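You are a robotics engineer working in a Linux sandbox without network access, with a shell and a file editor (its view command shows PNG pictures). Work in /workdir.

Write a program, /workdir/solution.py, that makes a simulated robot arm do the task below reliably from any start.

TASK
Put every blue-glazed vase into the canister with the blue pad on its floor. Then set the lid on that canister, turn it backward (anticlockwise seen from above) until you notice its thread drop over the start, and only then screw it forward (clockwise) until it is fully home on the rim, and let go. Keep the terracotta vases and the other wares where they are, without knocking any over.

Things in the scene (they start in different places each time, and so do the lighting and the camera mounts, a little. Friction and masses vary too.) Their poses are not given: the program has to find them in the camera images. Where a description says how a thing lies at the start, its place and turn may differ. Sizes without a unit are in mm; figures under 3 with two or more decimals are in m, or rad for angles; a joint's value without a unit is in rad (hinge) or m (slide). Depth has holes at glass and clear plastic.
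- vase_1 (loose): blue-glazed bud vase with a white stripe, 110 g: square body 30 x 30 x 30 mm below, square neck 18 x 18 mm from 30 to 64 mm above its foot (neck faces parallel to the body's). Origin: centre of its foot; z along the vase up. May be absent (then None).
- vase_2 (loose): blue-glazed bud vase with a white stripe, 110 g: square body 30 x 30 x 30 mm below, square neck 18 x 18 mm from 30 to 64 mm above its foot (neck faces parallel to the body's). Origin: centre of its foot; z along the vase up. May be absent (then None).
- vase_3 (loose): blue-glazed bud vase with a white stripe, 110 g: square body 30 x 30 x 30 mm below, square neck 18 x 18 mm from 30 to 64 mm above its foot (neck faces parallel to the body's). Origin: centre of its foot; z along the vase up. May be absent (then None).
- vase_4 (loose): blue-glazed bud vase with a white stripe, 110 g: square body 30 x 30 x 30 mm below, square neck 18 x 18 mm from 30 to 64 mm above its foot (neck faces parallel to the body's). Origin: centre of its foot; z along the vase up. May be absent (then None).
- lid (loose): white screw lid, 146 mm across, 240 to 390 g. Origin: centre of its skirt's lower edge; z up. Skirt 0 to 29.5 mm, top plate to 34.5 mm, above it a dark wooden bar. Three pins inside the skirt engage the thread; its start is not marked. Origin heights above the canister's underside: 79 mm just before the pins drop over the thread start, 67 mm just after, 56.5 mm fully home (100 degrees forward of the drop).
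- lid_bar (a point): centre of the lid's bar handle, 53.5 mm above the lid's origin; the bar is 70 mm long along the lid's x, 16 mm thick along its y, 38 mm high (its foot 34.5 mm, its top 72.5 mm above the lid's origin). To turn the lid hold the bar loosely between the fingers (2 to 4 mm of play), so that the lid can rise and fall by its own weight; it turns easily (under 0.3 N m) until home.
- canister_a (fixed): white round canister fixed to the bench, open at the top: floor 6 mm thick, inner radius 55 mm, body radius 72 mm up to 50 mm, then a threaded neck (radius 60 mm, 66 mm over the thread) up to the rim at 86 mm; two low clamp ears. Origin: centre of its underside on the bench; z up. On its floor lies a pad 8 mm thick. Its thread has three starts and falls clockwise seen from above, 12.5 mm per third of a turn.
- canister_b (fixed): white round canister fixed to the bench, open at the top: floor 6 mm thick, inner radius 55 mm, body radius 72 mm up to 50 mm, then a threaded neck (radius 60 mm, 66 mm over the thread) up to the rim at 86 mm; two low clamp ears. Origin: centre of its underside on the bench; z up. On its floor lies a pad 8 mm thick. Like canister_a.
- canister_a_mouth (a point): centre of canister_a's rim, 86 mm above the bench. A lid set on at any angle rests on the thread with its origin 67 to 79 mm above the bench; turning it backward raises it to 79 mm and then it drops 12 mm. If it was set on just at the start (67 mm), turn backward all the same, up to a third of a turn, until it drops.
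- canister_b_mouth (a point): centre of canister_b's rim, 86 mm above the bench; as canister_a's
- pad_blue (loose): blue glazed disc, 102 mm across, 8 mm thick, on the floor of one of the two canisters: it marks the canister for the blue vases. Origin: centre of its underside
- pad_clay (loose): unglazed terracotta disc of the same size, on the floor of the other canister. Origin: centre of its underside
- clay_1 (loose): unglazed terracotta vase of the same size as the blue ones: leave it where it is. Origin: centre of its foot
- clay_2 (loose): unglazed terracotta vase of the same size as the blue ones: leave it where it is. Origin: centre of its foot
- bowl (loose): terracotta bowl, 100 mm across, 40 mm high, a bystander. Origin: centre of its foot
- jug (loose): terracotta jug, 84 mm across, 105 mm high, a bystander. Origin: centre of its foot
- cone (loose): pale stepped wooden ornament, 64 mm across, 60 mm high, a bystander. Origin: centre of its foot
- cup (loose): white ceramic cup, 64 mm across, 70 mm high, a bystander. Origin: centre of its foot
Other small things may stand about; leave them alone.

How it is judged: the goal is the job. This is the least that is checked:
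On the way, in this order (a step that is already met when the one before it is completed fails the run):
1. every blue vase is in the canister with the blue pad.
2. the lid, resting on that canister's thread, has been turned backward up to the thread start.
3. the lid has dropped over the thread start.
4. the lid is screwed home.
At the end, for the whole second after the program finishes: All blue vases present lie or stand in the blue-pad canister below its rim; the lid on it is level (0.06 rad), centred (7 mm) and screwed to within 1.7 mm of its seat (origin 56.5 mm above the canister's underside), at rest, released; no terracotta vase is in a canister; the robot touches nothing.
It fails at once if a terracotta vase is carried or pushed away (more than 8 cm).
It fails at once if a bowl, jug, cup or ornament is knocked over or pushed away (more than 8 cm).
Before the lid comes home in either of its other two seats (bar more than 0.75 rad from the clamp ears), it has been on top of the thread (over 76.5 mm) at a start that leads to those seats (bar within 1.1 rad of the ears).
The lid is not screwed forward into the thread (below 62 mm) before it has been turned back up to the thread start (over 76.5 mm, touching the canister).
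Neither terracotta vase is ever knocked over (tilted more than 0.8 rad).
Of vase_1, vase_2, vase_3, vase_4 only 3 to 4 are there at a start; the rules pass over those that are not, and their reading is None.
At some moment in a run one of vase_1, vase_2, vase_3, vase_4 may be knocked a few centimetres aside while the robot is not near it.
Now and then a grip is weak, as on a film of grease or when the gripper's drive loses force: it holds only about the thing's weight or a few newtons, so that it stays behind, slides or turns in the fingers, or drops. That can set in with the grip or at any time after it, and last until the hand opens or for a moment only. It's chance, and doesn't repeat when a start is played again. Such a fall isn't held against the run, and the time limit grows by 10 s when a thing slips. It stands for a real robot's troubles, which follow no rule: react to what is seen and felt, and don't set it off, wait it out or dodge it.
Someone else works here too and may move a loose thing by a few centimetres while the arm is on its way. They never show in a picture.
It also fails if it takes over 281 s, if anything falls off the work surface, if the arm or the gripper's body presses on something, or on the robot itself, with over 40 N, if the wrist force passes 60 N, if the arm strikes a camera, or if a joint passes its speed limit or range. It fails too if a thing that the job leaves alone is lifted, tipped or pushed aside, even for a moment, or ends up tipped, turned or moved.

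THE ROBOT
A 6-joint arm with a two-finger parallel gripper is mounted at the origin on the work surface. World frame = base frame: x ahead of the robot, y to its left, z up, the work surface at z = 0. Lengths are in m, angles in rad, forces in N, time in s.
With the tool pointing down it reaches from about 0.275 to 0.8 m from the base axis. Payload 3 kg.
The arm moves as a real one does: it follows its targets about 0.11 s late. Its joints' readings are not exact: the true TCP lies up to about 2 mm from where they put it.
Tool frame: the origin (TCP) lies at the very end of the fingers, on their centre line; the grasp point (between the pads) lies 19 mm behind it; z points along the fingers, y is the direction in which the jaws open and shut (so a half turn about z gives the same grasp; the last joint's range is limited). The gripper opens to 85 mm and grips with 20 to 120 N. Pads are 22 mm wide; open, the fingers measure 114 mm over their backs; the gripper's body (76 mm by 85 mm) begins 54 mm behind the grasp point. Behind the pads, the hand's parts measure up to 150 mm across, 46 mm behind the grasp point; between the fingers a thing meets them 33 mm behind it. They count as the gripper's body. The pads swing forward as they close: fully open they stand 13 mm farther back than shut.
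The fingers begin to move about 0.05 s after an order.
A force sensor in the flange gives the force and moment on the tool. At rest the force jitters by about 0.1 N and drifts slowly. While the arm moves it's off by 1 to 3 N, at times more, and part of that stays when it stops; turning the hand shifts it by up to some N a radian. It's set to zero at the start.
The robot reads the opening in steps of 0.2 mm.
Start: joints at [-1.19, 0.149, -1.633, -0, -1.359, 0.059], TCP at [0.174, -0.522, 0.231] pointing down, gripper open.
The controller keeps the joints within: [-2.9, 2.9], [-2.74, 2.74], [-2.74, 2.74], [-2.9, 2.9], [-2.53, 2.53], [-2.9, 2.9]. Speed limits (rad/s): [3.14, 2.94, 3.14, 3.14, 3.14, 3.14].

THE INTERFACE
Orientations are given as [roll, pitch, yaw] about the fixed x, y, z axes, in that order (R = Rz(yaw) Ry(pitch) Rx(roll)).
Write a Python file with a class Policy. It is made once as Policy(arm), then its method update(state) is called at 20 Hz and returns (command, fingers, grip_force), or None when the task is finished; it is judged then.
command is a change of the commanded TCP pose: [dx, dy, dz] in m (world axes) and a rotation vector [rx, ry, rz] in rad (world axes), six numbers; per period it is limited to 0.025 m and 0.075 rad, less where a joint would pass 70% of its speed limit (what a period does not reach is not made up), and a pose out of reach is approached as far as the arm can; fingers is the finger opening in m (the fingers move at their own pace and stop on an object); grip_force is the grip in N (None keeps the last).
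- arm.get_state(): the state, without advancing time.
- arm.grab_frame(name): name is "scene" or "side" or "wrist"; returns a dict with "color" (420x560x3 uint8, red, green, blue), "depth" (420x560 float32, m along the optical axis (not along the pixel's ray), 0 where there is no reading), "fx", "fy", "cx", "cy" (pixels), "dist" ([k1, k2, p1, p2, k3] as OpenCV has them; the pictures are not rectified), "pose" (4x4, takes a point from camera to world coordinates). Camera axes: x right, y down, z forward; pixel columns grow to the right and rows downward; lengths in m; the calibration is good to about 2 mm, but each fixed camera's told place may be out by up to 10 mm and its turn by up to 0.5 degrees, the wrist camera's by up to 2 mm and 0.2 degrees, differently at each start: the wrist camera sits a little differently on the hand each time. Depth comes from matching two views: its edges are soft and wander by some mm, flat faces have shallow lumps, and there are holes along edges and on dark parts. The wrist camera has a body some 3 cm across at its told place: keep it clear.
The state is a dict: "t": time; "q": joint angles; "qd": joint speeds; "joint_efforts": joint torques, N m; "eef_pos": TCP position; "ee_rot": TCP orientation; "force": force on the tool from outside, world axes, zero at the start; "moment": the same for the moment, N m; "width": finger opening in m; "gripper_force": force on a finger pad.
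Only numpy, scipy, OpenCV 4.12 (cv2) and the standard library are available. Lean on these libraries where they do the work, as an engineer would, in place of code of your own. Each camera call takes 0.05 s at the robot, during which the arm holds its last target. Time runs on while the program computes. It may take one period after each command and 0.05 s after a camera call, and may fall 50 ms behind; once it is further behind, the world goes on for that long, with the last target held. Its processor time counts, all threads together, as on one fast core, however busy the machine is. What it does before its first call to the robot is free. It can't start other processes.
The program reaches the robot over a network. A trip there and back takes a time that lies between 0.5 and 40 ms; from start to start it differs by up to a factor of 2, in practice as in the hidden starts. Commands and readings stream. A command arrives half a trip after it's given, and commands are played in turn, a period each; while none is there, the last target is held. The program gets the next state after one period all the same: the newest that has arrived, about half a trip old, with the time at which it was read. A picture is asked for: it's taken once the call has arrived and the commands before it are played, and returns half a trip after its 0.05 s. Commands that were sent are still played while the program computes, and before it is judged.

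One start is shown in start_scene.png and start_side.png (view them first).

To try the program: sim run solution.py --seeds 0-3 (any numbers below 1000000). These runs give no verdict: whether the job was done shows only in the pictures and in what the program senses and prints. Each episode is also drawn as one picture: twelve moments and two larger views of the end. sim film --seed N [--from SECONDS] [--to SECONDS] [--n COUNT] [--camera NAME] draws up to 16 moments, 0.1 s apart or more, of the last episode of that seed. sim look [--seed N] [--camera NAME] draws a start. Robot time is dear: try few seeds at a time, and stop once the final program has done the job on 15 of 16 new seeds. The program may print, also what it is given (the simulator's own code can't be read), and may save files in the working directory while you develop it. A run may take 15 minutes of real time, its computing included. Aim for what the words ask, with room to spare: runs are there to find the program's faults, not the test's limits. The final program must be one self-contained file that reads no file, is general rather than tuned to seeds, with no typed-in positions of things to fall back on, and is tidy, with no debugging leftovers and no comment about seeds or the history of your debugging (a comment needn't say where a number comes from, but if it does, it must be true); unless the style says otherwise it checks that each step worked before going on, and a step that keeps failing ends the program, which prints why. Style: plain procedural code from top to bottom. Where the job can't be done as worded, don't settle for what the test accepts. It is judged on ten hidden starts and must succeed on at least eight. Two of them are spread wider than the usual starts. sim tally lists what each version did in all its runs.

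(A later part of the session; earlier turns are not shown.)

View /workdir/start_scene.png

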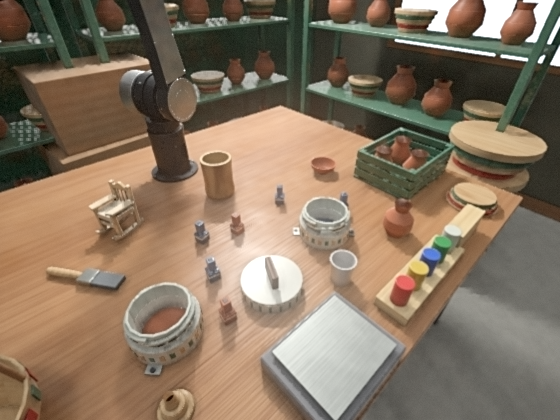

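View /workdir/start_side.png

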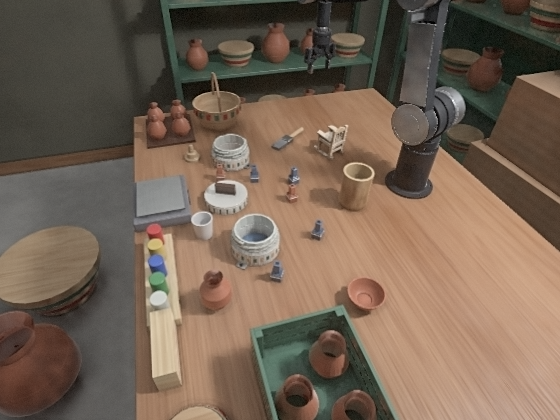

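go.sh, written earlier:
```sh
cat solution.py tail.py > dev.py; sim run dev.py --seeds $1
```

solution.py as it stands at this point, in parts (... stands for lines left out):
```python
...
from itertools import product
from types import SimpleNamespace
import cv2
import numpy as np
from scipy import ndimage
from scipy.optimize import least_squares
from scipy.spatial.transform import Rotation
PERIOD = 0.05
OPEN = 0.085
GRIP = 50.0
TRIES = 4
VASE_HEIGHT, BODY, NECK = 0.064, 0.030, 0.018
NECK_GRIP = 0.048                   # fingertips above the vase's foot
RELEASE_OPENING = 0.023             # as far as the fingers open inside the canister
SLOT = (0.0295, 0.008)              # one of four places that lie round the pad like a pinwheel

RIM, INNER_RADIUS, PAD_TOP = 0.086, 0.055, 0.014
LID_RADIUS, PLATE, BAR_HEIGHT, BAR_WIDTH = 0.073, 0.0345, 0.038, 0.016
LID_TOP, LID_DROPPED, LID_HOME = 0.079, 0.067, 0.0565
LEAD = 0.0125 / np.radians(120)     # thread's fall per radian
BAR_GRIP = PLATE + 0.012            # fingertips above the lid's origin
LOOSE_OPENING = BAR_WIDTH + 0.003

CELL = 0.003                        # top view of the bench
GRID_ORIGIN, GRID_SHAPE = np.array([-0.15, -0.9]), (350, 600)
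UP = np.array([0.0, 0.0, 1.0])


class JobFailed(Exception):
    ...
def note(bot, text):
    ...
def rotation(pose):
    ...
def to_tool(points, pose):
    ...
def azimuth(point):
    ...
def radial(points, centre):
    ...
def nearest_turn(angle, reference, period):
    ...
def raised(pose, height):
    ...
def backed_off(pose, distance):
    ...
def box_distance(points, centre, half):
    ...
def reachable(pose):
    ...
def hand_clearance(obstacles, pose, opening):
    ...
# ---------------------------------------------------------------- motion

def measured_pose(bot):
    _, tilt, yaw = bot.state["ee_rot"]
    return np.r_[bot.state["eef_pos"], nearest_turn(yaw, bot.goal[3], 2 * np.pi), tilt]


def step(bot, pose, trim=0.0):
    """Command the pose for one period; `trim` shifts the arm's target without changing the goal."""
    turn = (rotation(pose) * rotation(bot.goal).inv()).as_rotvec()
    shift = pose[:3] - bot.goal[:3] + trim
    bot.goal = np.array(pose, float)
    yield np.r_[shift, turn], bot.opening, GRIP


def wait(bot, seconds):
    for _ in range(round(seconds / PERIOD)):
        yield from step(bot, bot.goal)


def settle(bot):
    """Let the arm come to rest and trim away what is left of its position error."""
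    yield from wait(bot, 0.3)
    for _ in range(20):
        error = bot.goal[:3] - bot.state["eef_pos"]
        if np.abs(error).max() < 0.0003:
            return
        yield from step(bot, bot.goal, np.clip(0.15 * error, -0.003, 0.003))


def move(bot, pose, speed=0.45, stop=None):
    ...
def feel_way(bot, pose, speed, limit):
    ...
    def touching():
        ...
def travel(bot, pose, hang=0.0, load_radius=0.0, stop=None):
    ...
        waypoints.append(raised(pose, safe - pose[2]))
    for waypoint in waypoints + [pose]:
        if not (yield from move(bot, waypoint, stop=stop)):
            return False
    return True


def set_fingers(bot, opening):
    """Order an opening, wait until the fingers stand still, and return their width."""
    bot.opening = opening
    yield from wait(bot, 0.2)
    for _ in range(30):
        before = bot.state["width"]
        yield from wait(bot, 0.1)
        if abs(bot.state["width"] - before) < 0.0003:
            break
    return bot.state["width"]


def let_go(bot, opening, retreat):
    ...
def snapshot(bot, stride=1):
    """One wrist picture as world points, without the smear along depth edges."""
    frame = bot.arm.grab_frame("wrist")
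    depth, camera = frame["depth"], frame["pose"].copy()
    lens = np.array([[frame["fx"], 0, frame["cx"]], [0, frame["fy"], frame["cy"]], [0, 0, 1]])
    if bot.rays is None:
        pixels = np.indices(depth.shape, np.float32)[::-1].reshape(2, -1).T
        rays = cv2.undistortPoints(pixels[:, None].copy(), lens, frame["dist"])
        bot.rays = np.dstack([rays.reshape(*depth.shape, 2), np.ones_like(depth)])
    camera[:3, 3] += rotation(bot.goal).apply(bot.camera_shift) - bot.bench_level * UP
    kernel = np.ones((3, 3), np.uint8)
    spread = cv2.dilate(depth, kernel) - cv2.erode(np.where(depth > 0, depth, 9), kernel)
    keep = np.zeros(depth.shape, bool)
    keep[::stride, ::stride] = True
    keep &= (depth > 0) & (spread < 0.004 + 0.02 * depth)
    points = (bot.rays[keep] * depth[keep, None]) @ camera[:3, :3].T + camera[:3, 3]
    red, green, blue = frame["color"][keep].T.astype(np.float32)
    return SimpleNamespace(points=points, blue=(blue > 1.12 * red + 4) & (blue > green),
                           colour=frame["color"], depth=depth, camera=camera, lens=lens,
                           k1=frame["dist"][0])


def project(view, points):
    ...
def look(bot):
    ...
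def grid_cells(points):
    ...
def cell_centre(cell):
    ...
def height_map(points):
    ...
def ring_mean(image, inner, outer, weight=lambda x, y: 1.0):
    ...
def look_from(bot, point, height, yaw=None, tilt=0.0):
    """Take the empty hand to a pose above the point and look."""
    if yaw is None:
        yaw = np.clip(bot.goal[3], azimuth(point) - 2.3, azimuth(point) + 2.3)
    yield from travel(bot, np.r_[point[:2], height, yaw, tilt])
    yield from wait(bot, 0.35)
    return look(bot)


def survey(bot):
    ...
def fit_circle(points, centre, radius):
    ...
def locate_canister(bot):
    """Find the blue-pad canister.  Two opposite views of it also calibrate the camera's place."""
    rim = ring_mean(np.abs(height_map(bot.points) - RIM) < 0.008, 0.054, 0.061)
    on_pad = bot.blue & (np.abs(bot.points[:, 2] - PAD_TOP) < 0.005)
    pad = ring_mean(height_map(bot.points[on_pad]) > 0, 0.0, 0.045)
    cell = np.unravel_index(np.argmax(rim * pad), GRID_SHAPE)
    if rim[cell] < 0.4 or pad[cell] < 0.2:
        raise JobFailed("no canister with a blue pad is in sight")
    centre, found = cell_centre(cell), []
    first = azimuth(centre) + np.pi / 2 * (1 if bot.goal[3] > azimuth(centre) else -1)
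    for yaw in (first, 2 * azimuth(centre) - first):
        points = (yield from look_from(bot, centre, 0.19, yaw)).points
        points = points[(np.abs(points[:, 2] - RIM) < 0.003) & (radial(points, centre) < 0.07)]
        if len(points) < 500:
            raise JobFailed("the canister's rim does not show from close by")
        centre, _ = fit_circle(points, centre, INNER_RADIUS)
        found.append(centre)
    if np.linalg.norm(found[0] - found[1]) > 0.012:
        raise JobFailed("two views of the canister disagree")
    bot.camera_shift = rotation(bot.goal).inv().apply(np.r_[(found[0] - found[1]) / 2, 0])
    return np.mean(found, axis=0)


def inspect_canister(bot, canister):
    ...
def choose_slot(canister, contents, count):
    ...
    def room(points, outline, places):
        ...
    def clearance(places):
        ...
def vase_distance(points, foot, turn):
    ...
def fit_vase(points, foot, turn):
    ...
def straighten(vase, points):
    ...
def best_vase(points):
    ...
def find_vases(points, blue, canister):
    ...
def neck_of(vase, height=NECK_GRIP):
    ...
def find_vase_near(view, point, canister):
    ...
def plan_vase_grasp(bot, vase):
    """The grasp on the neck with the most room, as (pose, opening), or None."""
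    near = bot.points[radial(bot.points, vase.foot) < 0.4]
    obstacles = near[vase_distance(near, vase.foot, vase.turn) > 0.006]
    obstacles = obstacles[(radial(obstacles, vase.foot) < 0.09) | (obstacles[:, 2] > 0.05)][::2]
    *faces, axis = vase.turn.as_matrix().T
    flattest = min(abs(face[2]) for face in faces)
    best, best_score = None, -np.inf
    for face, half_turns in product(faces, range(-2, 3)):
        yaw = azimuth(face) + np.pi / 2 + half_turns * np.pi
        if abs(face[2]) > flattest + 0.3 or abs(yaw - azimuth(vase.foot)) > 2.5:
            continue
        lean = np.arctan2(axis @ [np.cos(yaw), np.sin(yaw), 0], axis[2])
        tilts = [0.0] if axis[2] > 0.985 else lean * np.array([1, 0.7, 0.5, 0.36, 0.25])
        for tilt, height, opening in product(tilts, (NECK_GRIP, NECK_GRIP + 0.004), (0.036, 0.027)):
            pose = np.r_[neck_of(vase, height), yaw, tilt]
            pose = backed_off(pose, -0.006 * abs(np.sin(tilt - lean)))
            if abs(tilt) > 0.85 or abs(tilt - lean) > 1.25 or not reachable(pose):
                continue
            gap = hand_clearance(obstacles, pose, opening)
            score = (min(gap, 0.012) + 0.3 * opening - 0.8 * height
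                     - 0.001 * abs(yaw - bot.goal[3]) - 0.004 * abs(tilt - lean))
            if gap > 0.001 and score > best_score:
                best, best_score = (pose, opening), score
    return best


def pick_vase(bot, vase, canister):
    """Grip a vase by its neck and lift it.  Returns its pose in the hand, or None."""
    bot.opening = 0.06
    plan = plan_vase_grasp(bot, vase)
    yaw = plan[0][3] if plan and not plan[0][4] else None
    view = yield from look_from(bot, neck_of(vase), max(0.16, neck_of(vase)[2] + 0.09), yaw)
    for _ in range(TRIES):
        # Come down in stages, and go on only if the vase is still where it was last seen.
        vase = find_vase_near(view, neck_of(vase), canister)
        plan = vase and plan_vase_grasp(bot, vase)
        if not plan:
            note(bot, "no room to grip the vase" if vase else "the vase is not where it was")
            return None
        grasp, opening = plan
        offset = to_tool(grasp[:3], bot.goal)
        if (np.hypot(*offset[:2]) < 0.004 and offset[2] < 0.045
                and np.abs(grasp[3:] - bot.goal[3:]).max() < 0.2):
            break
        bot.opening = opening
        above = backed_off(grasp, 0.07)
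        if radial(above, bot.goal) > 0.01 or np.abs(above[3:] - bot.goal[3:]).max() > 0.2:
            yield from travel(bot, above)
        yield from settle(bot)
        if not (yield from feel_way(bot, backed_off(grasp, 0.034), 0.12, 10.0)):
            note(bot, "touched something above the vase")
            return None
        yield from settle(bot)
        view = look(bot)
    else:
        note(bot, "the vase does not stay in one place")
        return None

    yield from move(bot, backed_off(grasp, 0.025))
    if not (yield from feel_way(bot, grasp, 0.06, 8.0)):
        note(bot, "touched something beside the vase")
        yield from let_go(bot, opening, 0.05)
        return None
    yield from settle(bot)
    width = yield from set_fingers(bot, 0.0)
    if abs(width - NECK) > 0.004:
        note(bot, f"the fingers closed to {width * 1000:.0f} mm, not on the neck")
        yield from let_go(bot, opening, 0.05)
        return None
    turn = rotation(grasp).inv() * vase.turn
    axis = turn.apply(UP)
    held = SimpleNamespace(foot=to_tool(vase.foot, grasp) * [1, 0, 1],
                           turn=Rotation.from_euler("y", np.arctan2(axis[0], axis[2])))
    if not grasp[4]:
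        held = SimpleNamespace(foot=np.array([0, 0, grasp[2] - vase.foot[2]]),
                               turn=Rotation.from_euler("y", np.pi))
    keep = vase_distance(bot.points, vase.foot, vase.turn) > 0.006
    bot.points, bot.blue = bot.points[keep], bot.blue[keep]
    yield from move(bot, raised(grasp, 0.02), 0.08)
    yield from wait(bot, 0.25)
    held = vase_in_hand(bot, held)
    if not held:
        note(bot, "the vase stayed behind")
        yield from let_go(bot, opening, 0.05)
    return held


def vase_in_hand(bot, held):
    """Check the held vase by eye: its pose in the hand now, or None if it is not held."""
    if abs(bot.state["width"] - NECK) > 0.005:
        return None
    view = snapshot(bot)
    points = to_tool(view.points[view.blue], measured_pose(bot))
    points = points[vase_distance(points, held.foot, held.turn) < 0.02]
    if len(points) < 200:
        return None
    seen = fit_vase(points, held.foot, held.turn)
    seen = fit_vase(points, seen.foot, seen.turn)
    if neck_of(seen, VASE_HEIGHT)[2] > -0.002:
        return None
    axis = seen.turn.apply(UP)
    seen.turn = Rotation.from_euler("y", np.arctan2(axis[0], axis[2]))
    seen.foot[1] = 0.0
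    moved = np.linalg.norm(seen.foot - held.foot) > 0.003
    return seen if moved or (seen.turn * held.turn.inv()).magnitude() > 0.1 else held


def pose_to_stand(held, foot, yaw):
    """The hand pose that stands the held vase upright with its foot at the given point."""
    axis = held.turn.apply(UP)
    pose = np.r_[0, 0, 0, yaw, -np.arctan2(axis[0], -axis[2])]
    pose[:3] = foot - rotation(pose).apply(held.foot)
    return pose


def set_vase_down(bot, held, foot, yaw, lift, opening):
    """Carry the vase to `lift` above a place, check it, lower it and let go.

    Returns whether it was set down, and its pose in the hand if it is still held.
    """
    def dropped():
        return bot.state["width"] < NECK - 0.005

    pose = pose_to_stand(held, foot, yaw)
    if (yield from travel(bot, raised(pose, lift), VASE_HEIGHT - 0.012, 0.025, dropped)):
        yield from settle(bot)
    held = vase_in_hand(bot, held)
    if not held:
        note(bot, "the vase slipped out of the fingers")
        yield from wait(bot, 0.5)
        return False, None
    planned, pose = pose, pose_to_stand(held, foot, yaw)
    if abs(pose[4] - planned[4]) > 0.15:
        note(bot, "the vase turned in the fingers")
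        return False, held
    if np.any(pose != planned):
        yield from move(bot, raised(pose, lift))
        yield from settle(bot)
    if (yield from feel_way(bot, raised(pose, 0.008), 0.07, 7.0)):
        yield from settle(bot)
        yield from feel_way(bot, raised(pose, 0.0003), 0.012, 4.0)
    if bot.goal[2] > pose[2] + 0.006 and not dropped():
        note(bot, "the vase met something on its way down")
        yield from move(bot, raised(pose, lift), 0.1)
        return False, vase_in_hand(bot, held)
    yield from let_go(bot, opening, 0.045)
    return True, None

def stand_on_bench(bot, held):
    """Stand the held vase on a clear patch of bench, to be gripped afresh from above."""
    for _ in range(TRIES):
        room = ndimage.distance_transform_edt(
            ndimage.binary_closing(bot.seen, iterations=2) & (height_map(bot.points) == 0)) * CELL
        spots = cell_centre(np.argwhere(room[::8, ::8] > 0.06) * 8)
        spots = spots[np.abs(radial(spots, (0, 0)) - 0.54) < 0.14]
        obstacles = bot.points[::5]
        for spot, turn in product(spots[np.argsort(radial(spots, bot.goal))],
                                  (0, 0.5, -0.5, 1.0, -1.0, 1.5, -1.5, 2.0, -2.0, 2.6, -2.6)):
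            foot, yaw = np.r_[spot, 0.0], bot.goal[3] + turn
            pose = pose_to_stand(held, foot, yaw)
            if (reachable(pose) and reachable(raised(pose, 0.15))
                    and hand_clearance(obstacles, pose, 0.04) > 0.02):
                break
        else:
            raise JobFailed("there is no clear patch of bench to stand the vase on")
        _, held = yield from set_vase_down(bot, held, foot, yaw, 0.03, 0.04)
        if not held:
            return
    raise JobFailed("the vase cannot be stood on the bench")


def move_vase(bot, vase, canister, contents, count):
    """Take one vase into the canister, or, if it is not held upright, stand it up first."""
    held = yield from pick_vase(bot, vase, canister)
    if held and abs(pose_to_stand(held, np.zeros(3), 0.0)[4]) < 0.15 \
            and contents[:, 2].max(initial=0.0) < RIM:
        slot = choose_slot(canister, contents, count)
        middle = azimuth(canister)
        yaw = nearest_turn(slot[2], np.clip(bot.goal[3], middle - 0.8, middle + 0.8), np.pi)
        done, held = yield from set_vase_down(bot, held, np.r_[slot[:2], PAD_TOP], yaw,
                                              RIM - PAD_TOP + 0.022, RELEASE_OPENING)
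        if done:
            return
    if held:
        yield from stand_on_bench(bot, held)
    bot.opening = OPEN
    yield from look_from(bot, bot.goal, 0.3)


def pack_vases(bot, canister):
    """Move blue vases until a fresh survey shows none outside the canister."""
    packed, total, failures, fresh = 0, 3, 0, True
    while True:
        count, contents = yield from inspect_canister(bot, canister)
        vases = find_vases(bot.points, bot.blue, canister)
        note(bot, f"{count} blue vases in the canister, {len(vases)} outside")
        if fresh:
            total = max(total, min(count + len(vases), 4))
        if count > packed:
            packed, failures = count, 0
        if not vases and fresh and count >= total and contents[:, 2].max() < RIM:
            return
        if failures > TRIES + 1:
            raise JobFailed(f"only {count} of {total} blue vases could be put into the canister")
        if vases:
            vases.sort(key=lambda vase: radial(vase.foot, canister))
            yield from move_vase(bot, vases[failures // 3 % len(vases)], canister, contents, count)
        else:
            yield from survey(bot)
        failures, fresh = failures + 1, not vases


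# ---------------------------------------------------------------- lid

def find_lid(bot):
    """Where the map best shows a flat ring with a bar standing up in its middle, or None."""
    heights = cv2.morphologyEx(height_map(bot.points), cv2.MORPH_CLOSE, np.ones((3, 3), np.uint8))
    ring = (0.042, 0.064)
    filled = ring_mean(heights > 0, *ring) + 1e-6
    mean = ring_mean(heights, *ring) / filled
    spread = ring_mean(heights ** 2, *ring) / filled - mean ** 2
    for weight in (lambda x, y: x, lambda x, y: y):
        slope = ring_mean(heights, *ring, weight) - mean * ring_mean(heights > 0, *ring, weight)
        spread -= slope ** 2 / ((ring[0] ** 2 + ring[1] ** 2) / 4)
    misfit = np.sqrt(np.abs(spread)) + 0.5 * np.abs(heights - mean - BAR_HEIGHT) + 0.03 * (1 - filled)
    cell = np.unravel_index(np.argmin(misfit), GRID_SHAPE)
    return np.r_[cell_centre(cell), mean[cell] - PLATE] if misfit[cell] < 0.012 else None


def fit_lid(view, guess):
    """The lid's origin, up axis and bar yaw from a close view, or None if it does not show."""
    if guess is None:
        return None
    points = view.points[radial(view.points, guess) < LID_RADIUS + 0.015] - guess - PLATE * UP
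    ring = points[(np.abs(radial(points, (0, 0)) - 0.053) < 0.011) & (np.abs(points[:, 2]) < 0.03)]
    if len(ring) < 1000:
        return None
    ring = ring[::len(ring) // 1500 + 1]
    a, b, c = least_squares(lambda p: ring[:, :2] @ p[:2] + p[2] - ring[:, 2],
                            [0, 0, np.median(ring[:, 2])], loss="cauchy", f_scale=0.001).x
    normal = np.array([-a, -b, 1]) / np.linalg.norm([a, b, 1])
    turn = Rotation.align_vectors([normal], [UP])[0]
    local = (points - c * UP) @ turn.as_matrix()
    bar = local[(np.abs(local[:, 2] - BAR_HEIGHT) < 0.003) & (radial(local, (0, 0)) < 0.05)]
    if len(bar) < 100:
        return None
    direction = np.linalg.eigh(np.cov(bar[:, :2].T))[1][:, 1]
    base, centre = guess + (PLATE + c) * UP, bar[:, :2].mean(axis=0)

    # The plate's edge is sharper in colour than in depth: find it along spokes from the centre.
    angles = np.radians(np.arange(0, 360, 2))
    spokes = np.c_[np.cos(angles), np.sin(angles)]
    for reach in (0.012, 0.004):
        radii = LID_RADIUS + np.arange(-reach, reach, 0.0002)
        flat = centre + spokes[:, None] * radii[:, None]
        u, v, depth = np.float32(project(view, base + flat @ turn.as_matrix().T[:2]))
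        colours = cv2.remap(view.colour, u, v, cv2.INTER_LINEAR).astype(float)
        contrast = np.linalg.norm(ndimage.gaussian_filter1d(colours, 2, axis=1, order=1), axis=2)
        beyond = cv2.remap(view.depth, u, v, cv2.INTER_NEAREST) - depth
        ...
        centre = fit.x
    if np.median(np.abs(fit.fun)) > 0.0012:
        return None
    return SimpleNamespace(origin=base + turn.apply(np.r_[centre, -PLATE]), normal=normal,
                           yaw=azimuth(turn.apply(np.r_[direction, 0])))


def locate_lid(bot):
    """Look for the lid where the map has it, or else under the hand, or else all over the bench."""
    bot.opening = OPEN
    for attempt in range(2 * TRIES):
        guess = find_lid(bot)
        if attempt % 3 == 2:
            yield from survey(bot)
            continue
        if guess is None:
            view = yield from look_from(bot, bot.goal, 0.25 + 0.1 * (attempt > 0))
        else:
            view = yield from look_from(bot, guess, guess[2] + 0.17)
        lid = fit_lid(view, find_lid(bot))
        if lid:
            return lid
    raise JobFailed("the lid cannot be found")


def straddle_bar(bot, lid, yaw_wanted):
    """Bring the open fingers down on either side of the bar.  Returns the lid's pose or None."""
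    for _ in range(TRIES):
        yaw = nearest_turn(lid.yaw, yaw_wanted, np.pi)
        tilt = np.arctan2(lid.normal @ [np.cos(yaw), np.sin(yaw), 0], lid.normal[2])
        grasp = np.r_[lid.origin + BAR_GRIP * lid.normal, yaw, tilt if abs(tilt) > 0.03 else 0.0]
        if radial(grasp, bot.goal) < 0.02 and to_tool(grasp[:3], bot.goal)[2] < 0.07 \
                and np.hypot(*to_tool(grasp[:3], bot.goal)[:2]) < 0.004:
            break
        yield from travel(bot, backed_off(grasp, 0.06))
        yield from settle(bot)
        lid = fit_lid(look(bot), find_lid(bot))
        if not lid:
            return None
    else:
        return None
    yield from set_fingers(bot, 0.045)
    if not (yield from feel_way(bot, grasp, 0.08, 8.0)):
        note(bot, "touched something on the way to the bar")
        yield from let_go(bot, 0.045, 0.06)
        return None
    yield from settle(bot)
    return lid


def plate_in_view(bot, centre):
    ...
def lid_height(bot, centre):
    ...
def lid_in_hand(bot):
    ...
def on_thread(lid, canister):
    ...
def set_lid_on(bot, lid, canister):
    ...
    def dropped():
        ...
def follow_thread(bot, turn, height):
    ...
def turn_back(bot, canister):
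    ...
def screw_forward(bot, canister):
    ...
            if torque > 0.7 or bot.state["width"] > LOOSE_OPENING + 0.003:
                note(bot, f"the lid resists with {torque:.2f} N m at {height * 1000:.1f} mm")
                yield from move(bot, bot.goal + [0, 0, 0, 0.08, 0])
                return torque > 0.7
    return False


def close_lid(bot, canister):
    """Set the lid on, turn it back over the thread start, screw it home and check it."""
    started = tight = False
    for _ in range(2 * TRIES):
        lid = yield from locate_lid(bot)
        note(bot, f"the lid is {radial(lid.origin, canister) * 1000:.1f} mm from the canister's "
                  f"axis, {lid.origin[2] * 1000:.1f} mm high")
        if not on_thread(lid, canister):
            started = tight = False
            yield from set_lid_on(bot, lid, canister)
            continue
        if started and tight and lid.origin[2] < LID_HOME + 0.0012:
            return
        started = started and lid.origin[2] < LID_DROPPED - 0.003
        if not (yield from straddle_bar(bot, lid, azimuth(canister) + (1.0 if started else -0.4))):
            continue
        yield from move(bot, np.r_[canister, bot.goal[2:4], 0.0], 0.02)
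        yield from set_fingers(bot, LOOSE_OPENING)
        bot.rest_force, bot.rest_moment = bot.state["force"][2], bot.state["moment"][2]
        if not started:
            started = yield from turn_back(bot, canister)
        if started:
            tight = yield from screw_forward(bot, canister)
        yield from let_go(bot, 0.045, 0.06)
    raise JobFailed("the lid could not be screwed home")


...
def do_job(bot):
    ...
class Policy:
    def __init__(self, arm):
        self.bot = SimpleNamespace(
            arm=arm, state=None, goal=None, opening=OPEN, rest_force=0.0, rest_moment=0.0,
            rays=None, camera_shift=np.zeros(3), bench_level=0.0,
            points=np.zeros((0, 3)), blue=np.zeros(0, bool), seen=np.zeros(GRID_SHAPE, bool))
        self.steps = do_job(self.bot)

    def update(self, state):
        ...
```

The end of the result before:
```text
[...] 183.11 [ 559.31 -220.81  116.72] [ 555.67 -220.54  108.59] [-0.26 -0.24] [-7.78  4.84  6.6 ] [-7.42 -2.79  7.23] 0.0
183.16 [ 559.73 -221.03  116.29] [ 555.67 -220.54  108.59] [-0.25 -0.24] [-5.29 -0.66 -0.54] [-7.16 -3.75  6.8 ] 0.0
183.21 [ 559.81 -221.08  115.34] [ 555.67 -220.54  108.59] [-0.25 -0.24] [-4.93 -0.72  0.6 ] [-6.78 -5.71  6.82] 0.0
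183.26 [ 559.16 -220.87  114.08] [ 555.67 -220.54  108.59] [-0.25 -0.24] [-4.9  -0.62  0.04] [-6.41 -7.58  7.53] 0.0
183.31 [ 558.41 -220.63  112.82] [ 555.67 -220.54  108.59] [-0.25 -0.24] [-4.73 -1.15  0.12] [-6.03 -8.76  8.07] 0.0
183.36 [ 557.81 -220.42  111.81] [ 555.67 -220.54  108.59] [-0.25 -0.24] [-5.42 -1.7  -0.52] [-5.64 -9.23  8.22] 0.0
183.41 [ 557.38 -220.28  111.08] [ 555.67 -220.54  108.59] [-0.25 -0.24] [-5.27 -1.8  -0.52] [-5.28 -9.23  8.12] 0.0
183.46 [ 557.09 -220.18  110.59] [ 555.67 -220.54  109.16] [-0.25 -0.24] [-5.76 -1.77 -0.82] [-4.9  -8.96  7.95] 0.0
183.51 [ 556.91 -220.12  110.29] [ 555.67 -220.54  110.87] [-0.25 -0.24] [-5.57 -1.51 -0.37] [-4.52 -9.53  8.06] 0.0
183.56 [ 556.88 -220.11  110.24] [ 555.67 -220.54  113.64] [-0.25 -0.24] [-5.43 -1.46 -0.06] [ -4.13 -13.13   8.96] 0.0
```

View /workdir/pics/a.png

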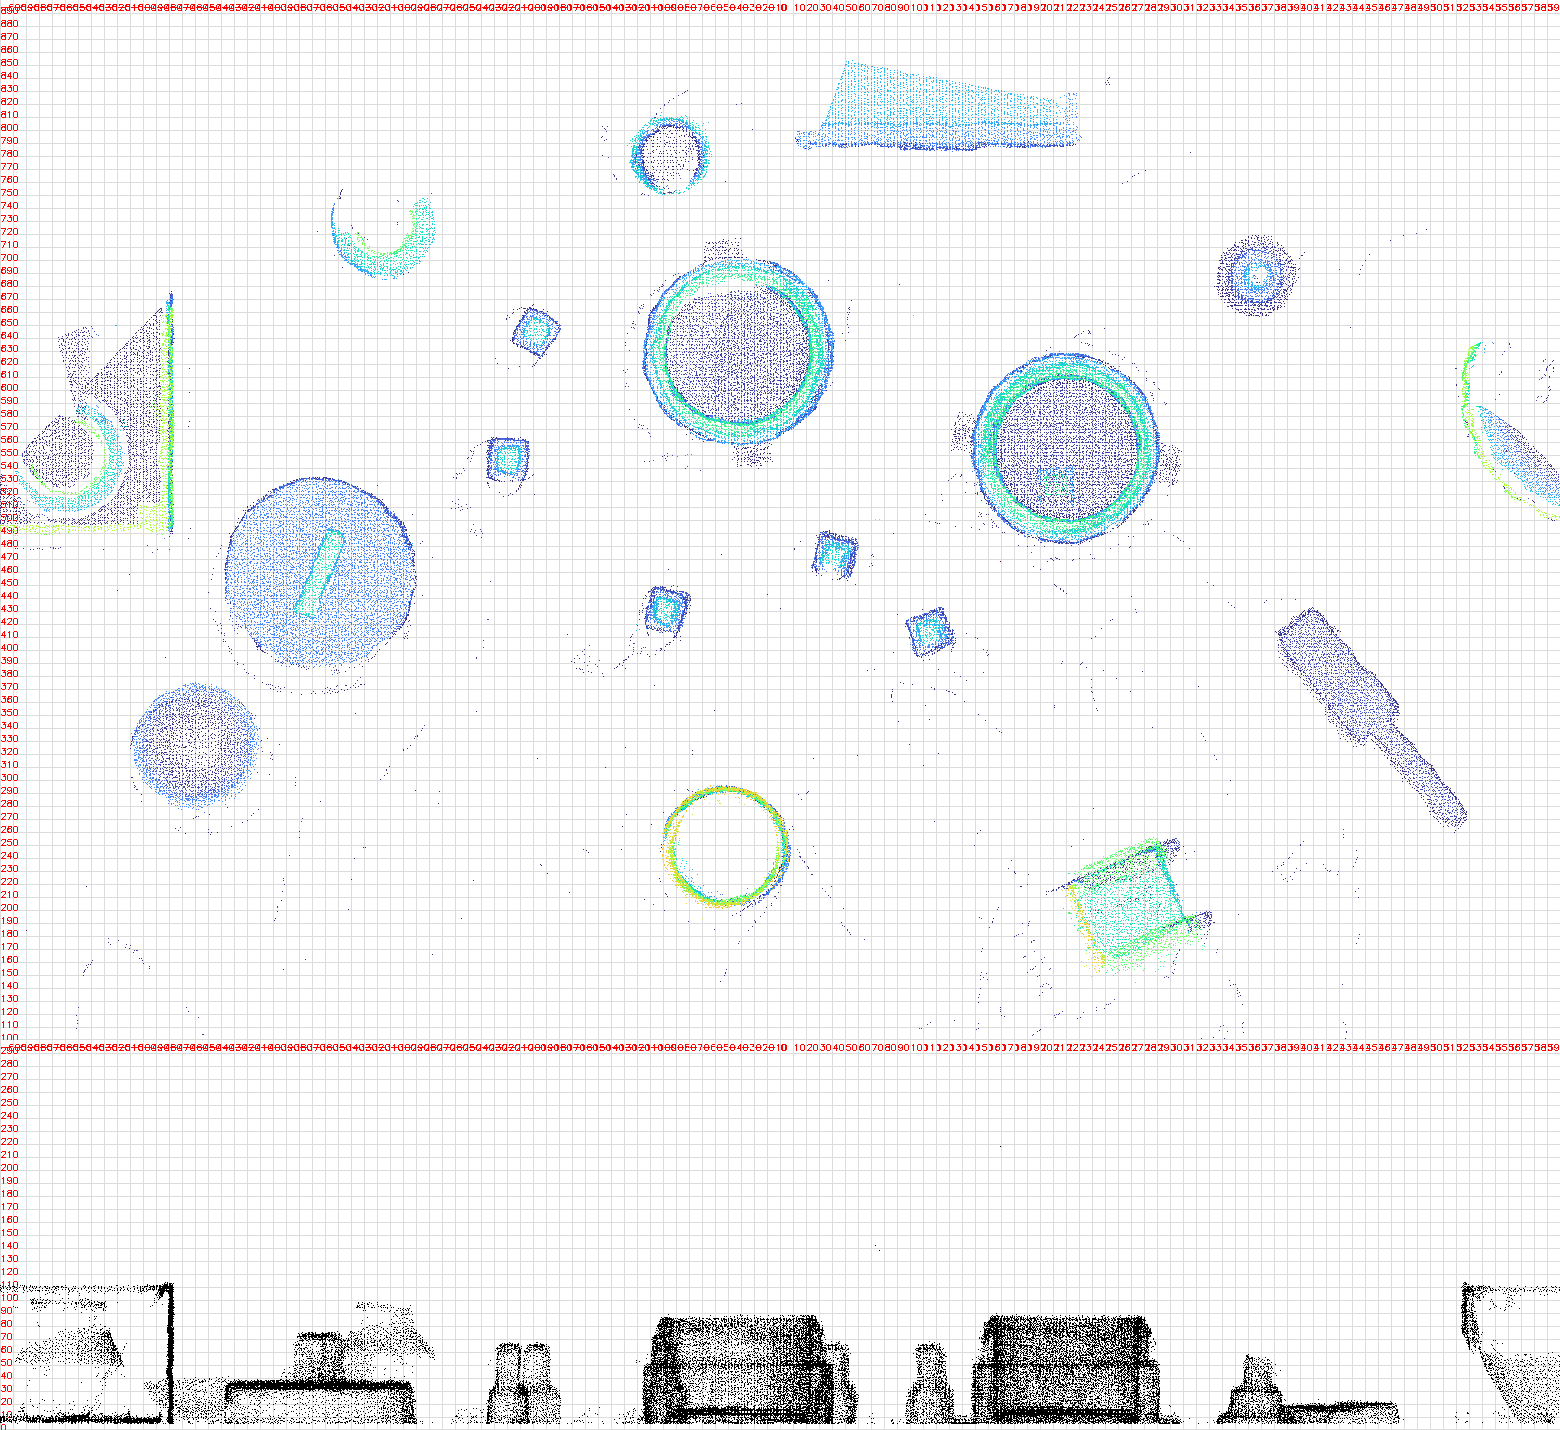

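```bash
cd /workdir; python3 - <<'E'
s=open('solution.py').read()
def rep(a,b):
    global s
    assert s.count(a)==1,a
    s=s.replace(a,b)
def between(a,b,new):
    global s
    i=s.index(a);j=s.index(b,i);s=s[:i]+new+s[j:]
between("def step(bot","def wait(",'''def step(bot, pose):
    """Command the pose for one period."""
    turn = (rotation(pose) * rotation(bot.goal).inv()).as_rotvec()
    shift = pose[:3] - bot.goal[:3]
    bot.goal = np.array(pose, float)
    yield np.r_[shift, turn], bot.opening, GRIP


''')
between("def settle(bot","def move(",'''def settle(bot, tolerance=0.0007):
    """Wait until the arm has arrived, and make up for any part of a move that it has lost."""
    yield from wait(bot, 0.2)
    for _ in range(16):
        if np.abs(bot.goal[:3] - bot.state["eef_pos"]).max() < tolerance:
            break
        yield from wait(bot, PERIOD)
    wanted, actual = bot.goal, measured_pose(bot)
    if np.abs(wanted - actual)[:3].max() > 0.004 or np.abs(wanted - actual)[3:].max() > 0.03:
        bot.goal = actual
        yield from move(bot, wanted, 0.1)
        yield from wait(bot, 0.3)


''')
rep('''    keep &= (depth > 0) & (spread < 0.004 + 0.02 * depth)
''','''    smooth = (depth > 0) & (spread < 0.004 + 0.02 * depth)
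    keep &= smooth & (cv2.blur(smooth.astype(np.float32), (5, 5)) > 0.5)
''')
rep('''    yield from wait(bot, 0.35)
    return look(bot)''','''    yield from settle(bot, 0.002)
    return look(bot)''')
rep('''    for yaw in (first, 2 * azimuth(centre) - first):
''','''    for yaw in (first, 2 * azimuth(centre) - first):
''')
rep('''            yield from travel(bot, above)
        yield from settle(bot)
''','''            yield from travel(bot, above)
            yield from settle(bot, 0.002)
''')
rep('''        yield from settle(bot)
        view = look(bot)''','''        yield from settle(bot, 0.002)
        view = look(bot)''')
rep("- 0.001 * abs(yaw - bot.goal[3])","- 0.0015 * abs(yaw - bot.goal[3])")
rep("LOOSE_OPENING = BAR_WIDTH + 0.003","LOOSE_OPENING = BAR_WIDTH + 0.0035")
between("def locate_lid","def straddle_bar",'''def locate_lid(bot):
    """Look for the lid where the map has it, or else under the hand, or else all over the bench."""
    bot.opening = OPEN
    for attempt in range(2 * TRIES):
        guess = find_lid(bot)
        if attempt % 4 == 3:
            yield from survey(bot)
            continue
        if guess is None:
            view = yield from look_from(bot, bot.goal, min(bot.goal[2] + 0.15 * attempt, 0.37))
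        else:
            close = radial(guess, bot.goal) < 0.02 and not attempt
            view = yield from look_from(bot, guess, guess[2] + (0.11 if close else 0.17))
        lid = fit_lid(view, find_lid(bot))
        if lid:
            return lid
    raise JobFailed("the lid cannot be found")


''')
rep('''        if radial(grasp, bot.goal) < 0.02 and to_tool(grasp[:3], bot.goal)[2] < 0.07 \\
                and np.hypot(*to_tool(grasp[:3], bot.goal)[:2]) < 0.004:
            break
        yield from travel(bot, backed_off(grasp, 0.06))
        yield from settle(bot)
''','''        if is_above(bot, grasp, 0.07):
            break
        yield from travel(bot, backed_off(grasp, 0.06))
        yield from settle(bot, 0.002)
''')
rep('''        offset = to_tool(grasp[:3], bot.goal)
        if (np.hypot(*offset[:2]) < 0.004 and offset[2] < 0.045
                and np.abs(grasp[3:] - bot.goal[3:]).max() < 0.2):
            break
''','''        if is_above(bot, grasp, 0.045):
            break
''')
rep('''def set_fingers(''','''def is_above(bot, grasp, distance):
    """Whether the hand is lined up with the grasp and no farther from it than the distance."""
    offset = to_tool(grasp[:3], bot.goal)
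    return (np.hypot(*offset[:2]) < 0.004 and offset[2] < distance
            and np.abs(grasp[3:] - bot.goal[3:]).max() < 0.2)


def set_fingers(''')
rep('''    yield from set_fingers(bot, 0.045)
    if not (yield from feel_way(bot, grasp, 0.08, 8.0)):''','''    bot.opening = 0.045
    if not (yield from feel_way(bot, grasp, 0.1, 8.0)):''')
between('''    for _ in range(TRIES):
        yield from settle(bot)
        lid = lid_in_hand(bot)''',"def close_lid",'''    for _ in range(TRIES):
        yield from settle(bot)
        lid, hand = lid_in_hand(bot), measured_pose(bot)
        if not lid:
            note(bot, "the lid slipped out of the fingers")
            yield from let_go(bot, 0.045, 0.06)
            return
        tilt = np.arctan2(lid.normal @ [np.cos(yaw), np.sin(yaw), 0], lid.normal[2])
        if abs(tilt) > 0.025:
            yield from move(bot, bot.goal - [0, 0, 0, 0, tilt], 0.05)
            continue
        landing = np.r_[np.r_[canister, RIM + 0.002] + hand[:3] - lid.origin, bot.goal[3:]]
        if radial(landing, bot.goal) < 0.003:
            break
        yield from move(bot, raised(landing, 0.02), 0.1)
    else:
        raise JobFailed("the lid cannot be held level over the canister")
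    yield from move(bot, landing, 0.08)
    yield from settle(bot)
    yield from feel_way(bot, raised(landing, LID_DROPPED - RIM - 0.006), 0.012, 5.0)
    yield from let_go(bot, 0.045, 0.06)


def ease_off(bot, direction):
    """Turn the fingers off the bar for a moment, so that the lid sits by its own weight."""
    yield from move(bot, bot.goal + [0, 0, 0, -0.12 * direction, 0])
    yield from wait(bot, 0.3)


def take_hold_loosely(bot, canister, height, direction):
    """Centre the hand with the bar between the fingers, arriving the way the lid will travel.

    Returns the vertical force and the moment about the vertical while nothing is touched.
    """
    pose = np.r_[canister, height + BAR_GRIP, bot.goal[3], 0.0]
    if direction > 0:
        yield from move(bot, raised(pose, -0.007), 0.05)
    yield from move(bot, raised(pose, -0.002), 0.05)
    yield from settle(bot)
    rest = bot.state["force"][2], bot.state["moment"][2]
    yield from set_fingers(bot, LOOSE_OPENING)
    return rest


def turn_back(bot, canister, height):
    """Turn the lid backward until it is seen to climb the thread and drop over its start.

    The hand rises a little faster than the thread, so that the pads never press the lid down.
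    """
    rest_force, rest_moment = yield from take_hold_loosely(bot, canister, height, 1)
    start, lowest, highest, binds = bot.goal[3], np.inf, -np.inf, 0
    while bot.goal[3] < azimuth(canister) + 2.75 and binds < 3 * TRIES:
        height = lid_height(bot, canister)
        if np.isnan(height):
            break
        if height < highest - 0.007:
            if highest > LID_TOP - 0.002 and highest > lowest + 0.001:
                note(bot, f"the lid dropped from {highest * 1000:.1f} to {height * 1000:.1f} mm "
                          f"after {np.degrees(bot.goal[3] - start):.0f} degrees backward")
                return True
            lowest, highest = height, height
            yield from ease_off(bot, 1)
            yield from take_hold_loosely(bot, canister, height, 1)
        lowest, highest = min(lowest, height), max(highest, height)
        if rest_moment - bot.state["moment"][2] > 0.5 or height > LID_TOP + 0.0015:
            binds += 1
            yield from ease_off(bot, 1)
        for _ in range(2):
            pressing = max(bot.state["force"][2] - rest_force, 0.0)
            rise = 0.025 * LEAD * min(1.3 + 0.3 * pressing, 3.0)
            room = bot.goal[2] < height + BAR_GRIP + 0.008
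            yield from step(bot, bot.goal + [0, 0, rise * room, 0.025, 0])
    note(bot, "the lid was not seen to drop")
    return False


def screw_forward(bot, canister):
    """Turn the lid forward, the hand sinking with it, until it is down and will turn no more."""
    yield from ease_off(bot, 1)
    height = lid_height(bot, canister)
    if np.isnan(height):
        return False
    rest_force, rest_moment = yield from take_hold_loosely(bot, canister, height, -1)
    stops = []
    while bot.goal[3] > azimuth(canister) - 2.6 and len(stops) < 3 * TRIES:
        height = lid_height(bot, canister)
        if np.isnan(height):
            break
        nearly_home = height < LID_HOME + 0.001
        pace = 0.012 if nearly_home else 0.025
        for _ in range(2):
            pressing = bot.state["force"][2] - rest_force
            fall = pace * LEAD * np.clip(0.7 - 0.2 * pressing, 0.0, 2.0)
            room = bot.goal[2] > height + PLATE + 0.003
            yield from step(bot, bot.goal + [0, 0, -fall * room, -pace, 0])
        torque = bot.state["moment"][2] - rest_moment
        if bot.state["width"] > LOOSE_OPENING + 0.003:
            note(bot, "the bar is prising the fingers open")
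            break
        if torque > (0.7 if nearly_home else 0.5):
            stops.append(bot.goal[3])
            yield from ease_off(bot, -1)
            if nearly_home and len(stops) > 1 and stops[-2] - stops[-1] < 0.06:
                note(bot, f"the lid stops at {height * 1000:.1f} mm under {torque:.2f} N m")
                return True
    yield from ease_off(bot, -1)
    return False


''')
between("        yield from move(bot, np.r_[canister, bot.goal[2:4], 0.0], 0.02)","        if started:\n",'''        if not started:
            started = yield from turn_back(bot, canister, lid.origin[2])
''')
rep("rest_force=0.0, rest_moment=0.0,","")
rep("opening=OPEN, \n","opening=OPEN,\n")
open('solution.py','w').write(s)
E
sh go.sh 0-1
```

```text
seed 0: ran (144.44 s, 2.27 s of it while the program computed)
  peaks (forces smoothed over 0.04 s; joint_speed as a share of its limit): {'wrist_N': 19.73, 'joint_speed': 0.65}; upsets: ['vase_1 knocked at 49.5 s']
  printed:
    [ 17.8 s] 0 blue vases in the canister, 4 outside
    [ 31.8 s] 1 blue vases in the canister, 3 outside
    [ 45.6 s] 2 blue vases in the canister, 1 outside
    [ 59.8 s] 3 blue vases in the canister, 0 outside
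    [ 73.7 s] 3 blue vases in the canister, 1 outside
    [ 88.5 s] 4 blue vases in the canister, 0 outside
    [101.7 s] 4 blue vases in the canister, 0 outside
    [103.9 s] the lid is 583.3 mm from the canister's axis, 0.0 mm high
    [107.6 s]   dbg lid in hand (array([-0.39,  0.57, 47.16]), array([ 0.004, -0.003,  1.   ])) w 0.015066
    [111.5 s]   dbg lid in hand (array([-0.51,  0.56, 47.15]), array([ 0.003, -0.003,  1.   ])) w 0.015066
    [116.3 s] the lid is 0.6 mm from the canister's axis, 68.4 mm high
    [126.0 s] the lid dropped from 79.4 to 67.4 mm after 120 degrees backward
    [140.7 s] the lid stops at 56.4 mm under 0.72 N m
    [142.9 s] the lid is 1.4 mm from the canister's axis, 56.5 mm high
    [142.9 s] done: the vases are packed and the lid is home
    tag 61979 shift [ 0.46 -0.51 -0.  ]
seed 1: ran (154.96 s, 3.01 s of it while the program computed)
  peaks (forces smoothed over 0.04 s; joint_speed as a share of its limit): {'wrist_N': 16.63, 'joint_speed': 0.53}; upsets: ['vase_3 knocked at 41.4 s']
  printed:
    [ 17.8 s] 0 blue vases in the canister, 3 outside
    [ 32.1 s] 1 blue vases in the canister, 3 outside
    [ 47.4 s] 2 blue vases in the canister, 2 outside
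    [ 62.2 s] 3 blue vases in the canister, 1 outside
    [ 69.1 s]   dbg in hand [0.    0.    0.048] -> None w 0.0
    [ 69.1 s] the vase stayed behind
    [ 73.5 s] 3 blue vases in the canister, 1 outside
    [ 89.3 s] 4 blue vases in the canister, 0 outside
    [102.5 s] 4 blue vases in the canister, 0 outside
    [105.2 s] the lid is 702.5 mm from the canister's axis, -0.1 mm high
    [110.9 s]   dbg lid in hand (array([-0.92, -0.19, 47.13]), array([0.002, 0.002, 1.   ])) w 0.015066
    [115.5 s]   dbg lid in hand (array([-1. , -0.5, 47.1]), array([ 0.001, -0.002,  1.   ])) w 0.015066
    [121.0 s] the lid is 0.9 mm from the canister's axis, 77.7 mm high
    [126.4 s] the lid dropped from 78.8 to 67.3 mm after 26 degrees backward
    [141.4 s] the lid is 1.0 mm from the canister's axis, 56.3 mm high
    [151.8 s] the lid stops at 56.3 mm under 0.86 N m
    [153.3 s] the lid is 2.0 mm from the canister's axis, 56.5 mm high
    [153.3 s] done: the vases are packed and the lid is home
    tag 61979 shift [0.47 1.1  0.  ]
seed 0 drawn, picture: /workdir/pics/film_6_0.png
seed 1 drawn, picture: /workdir/pics/film_6_1.png
2 run
```

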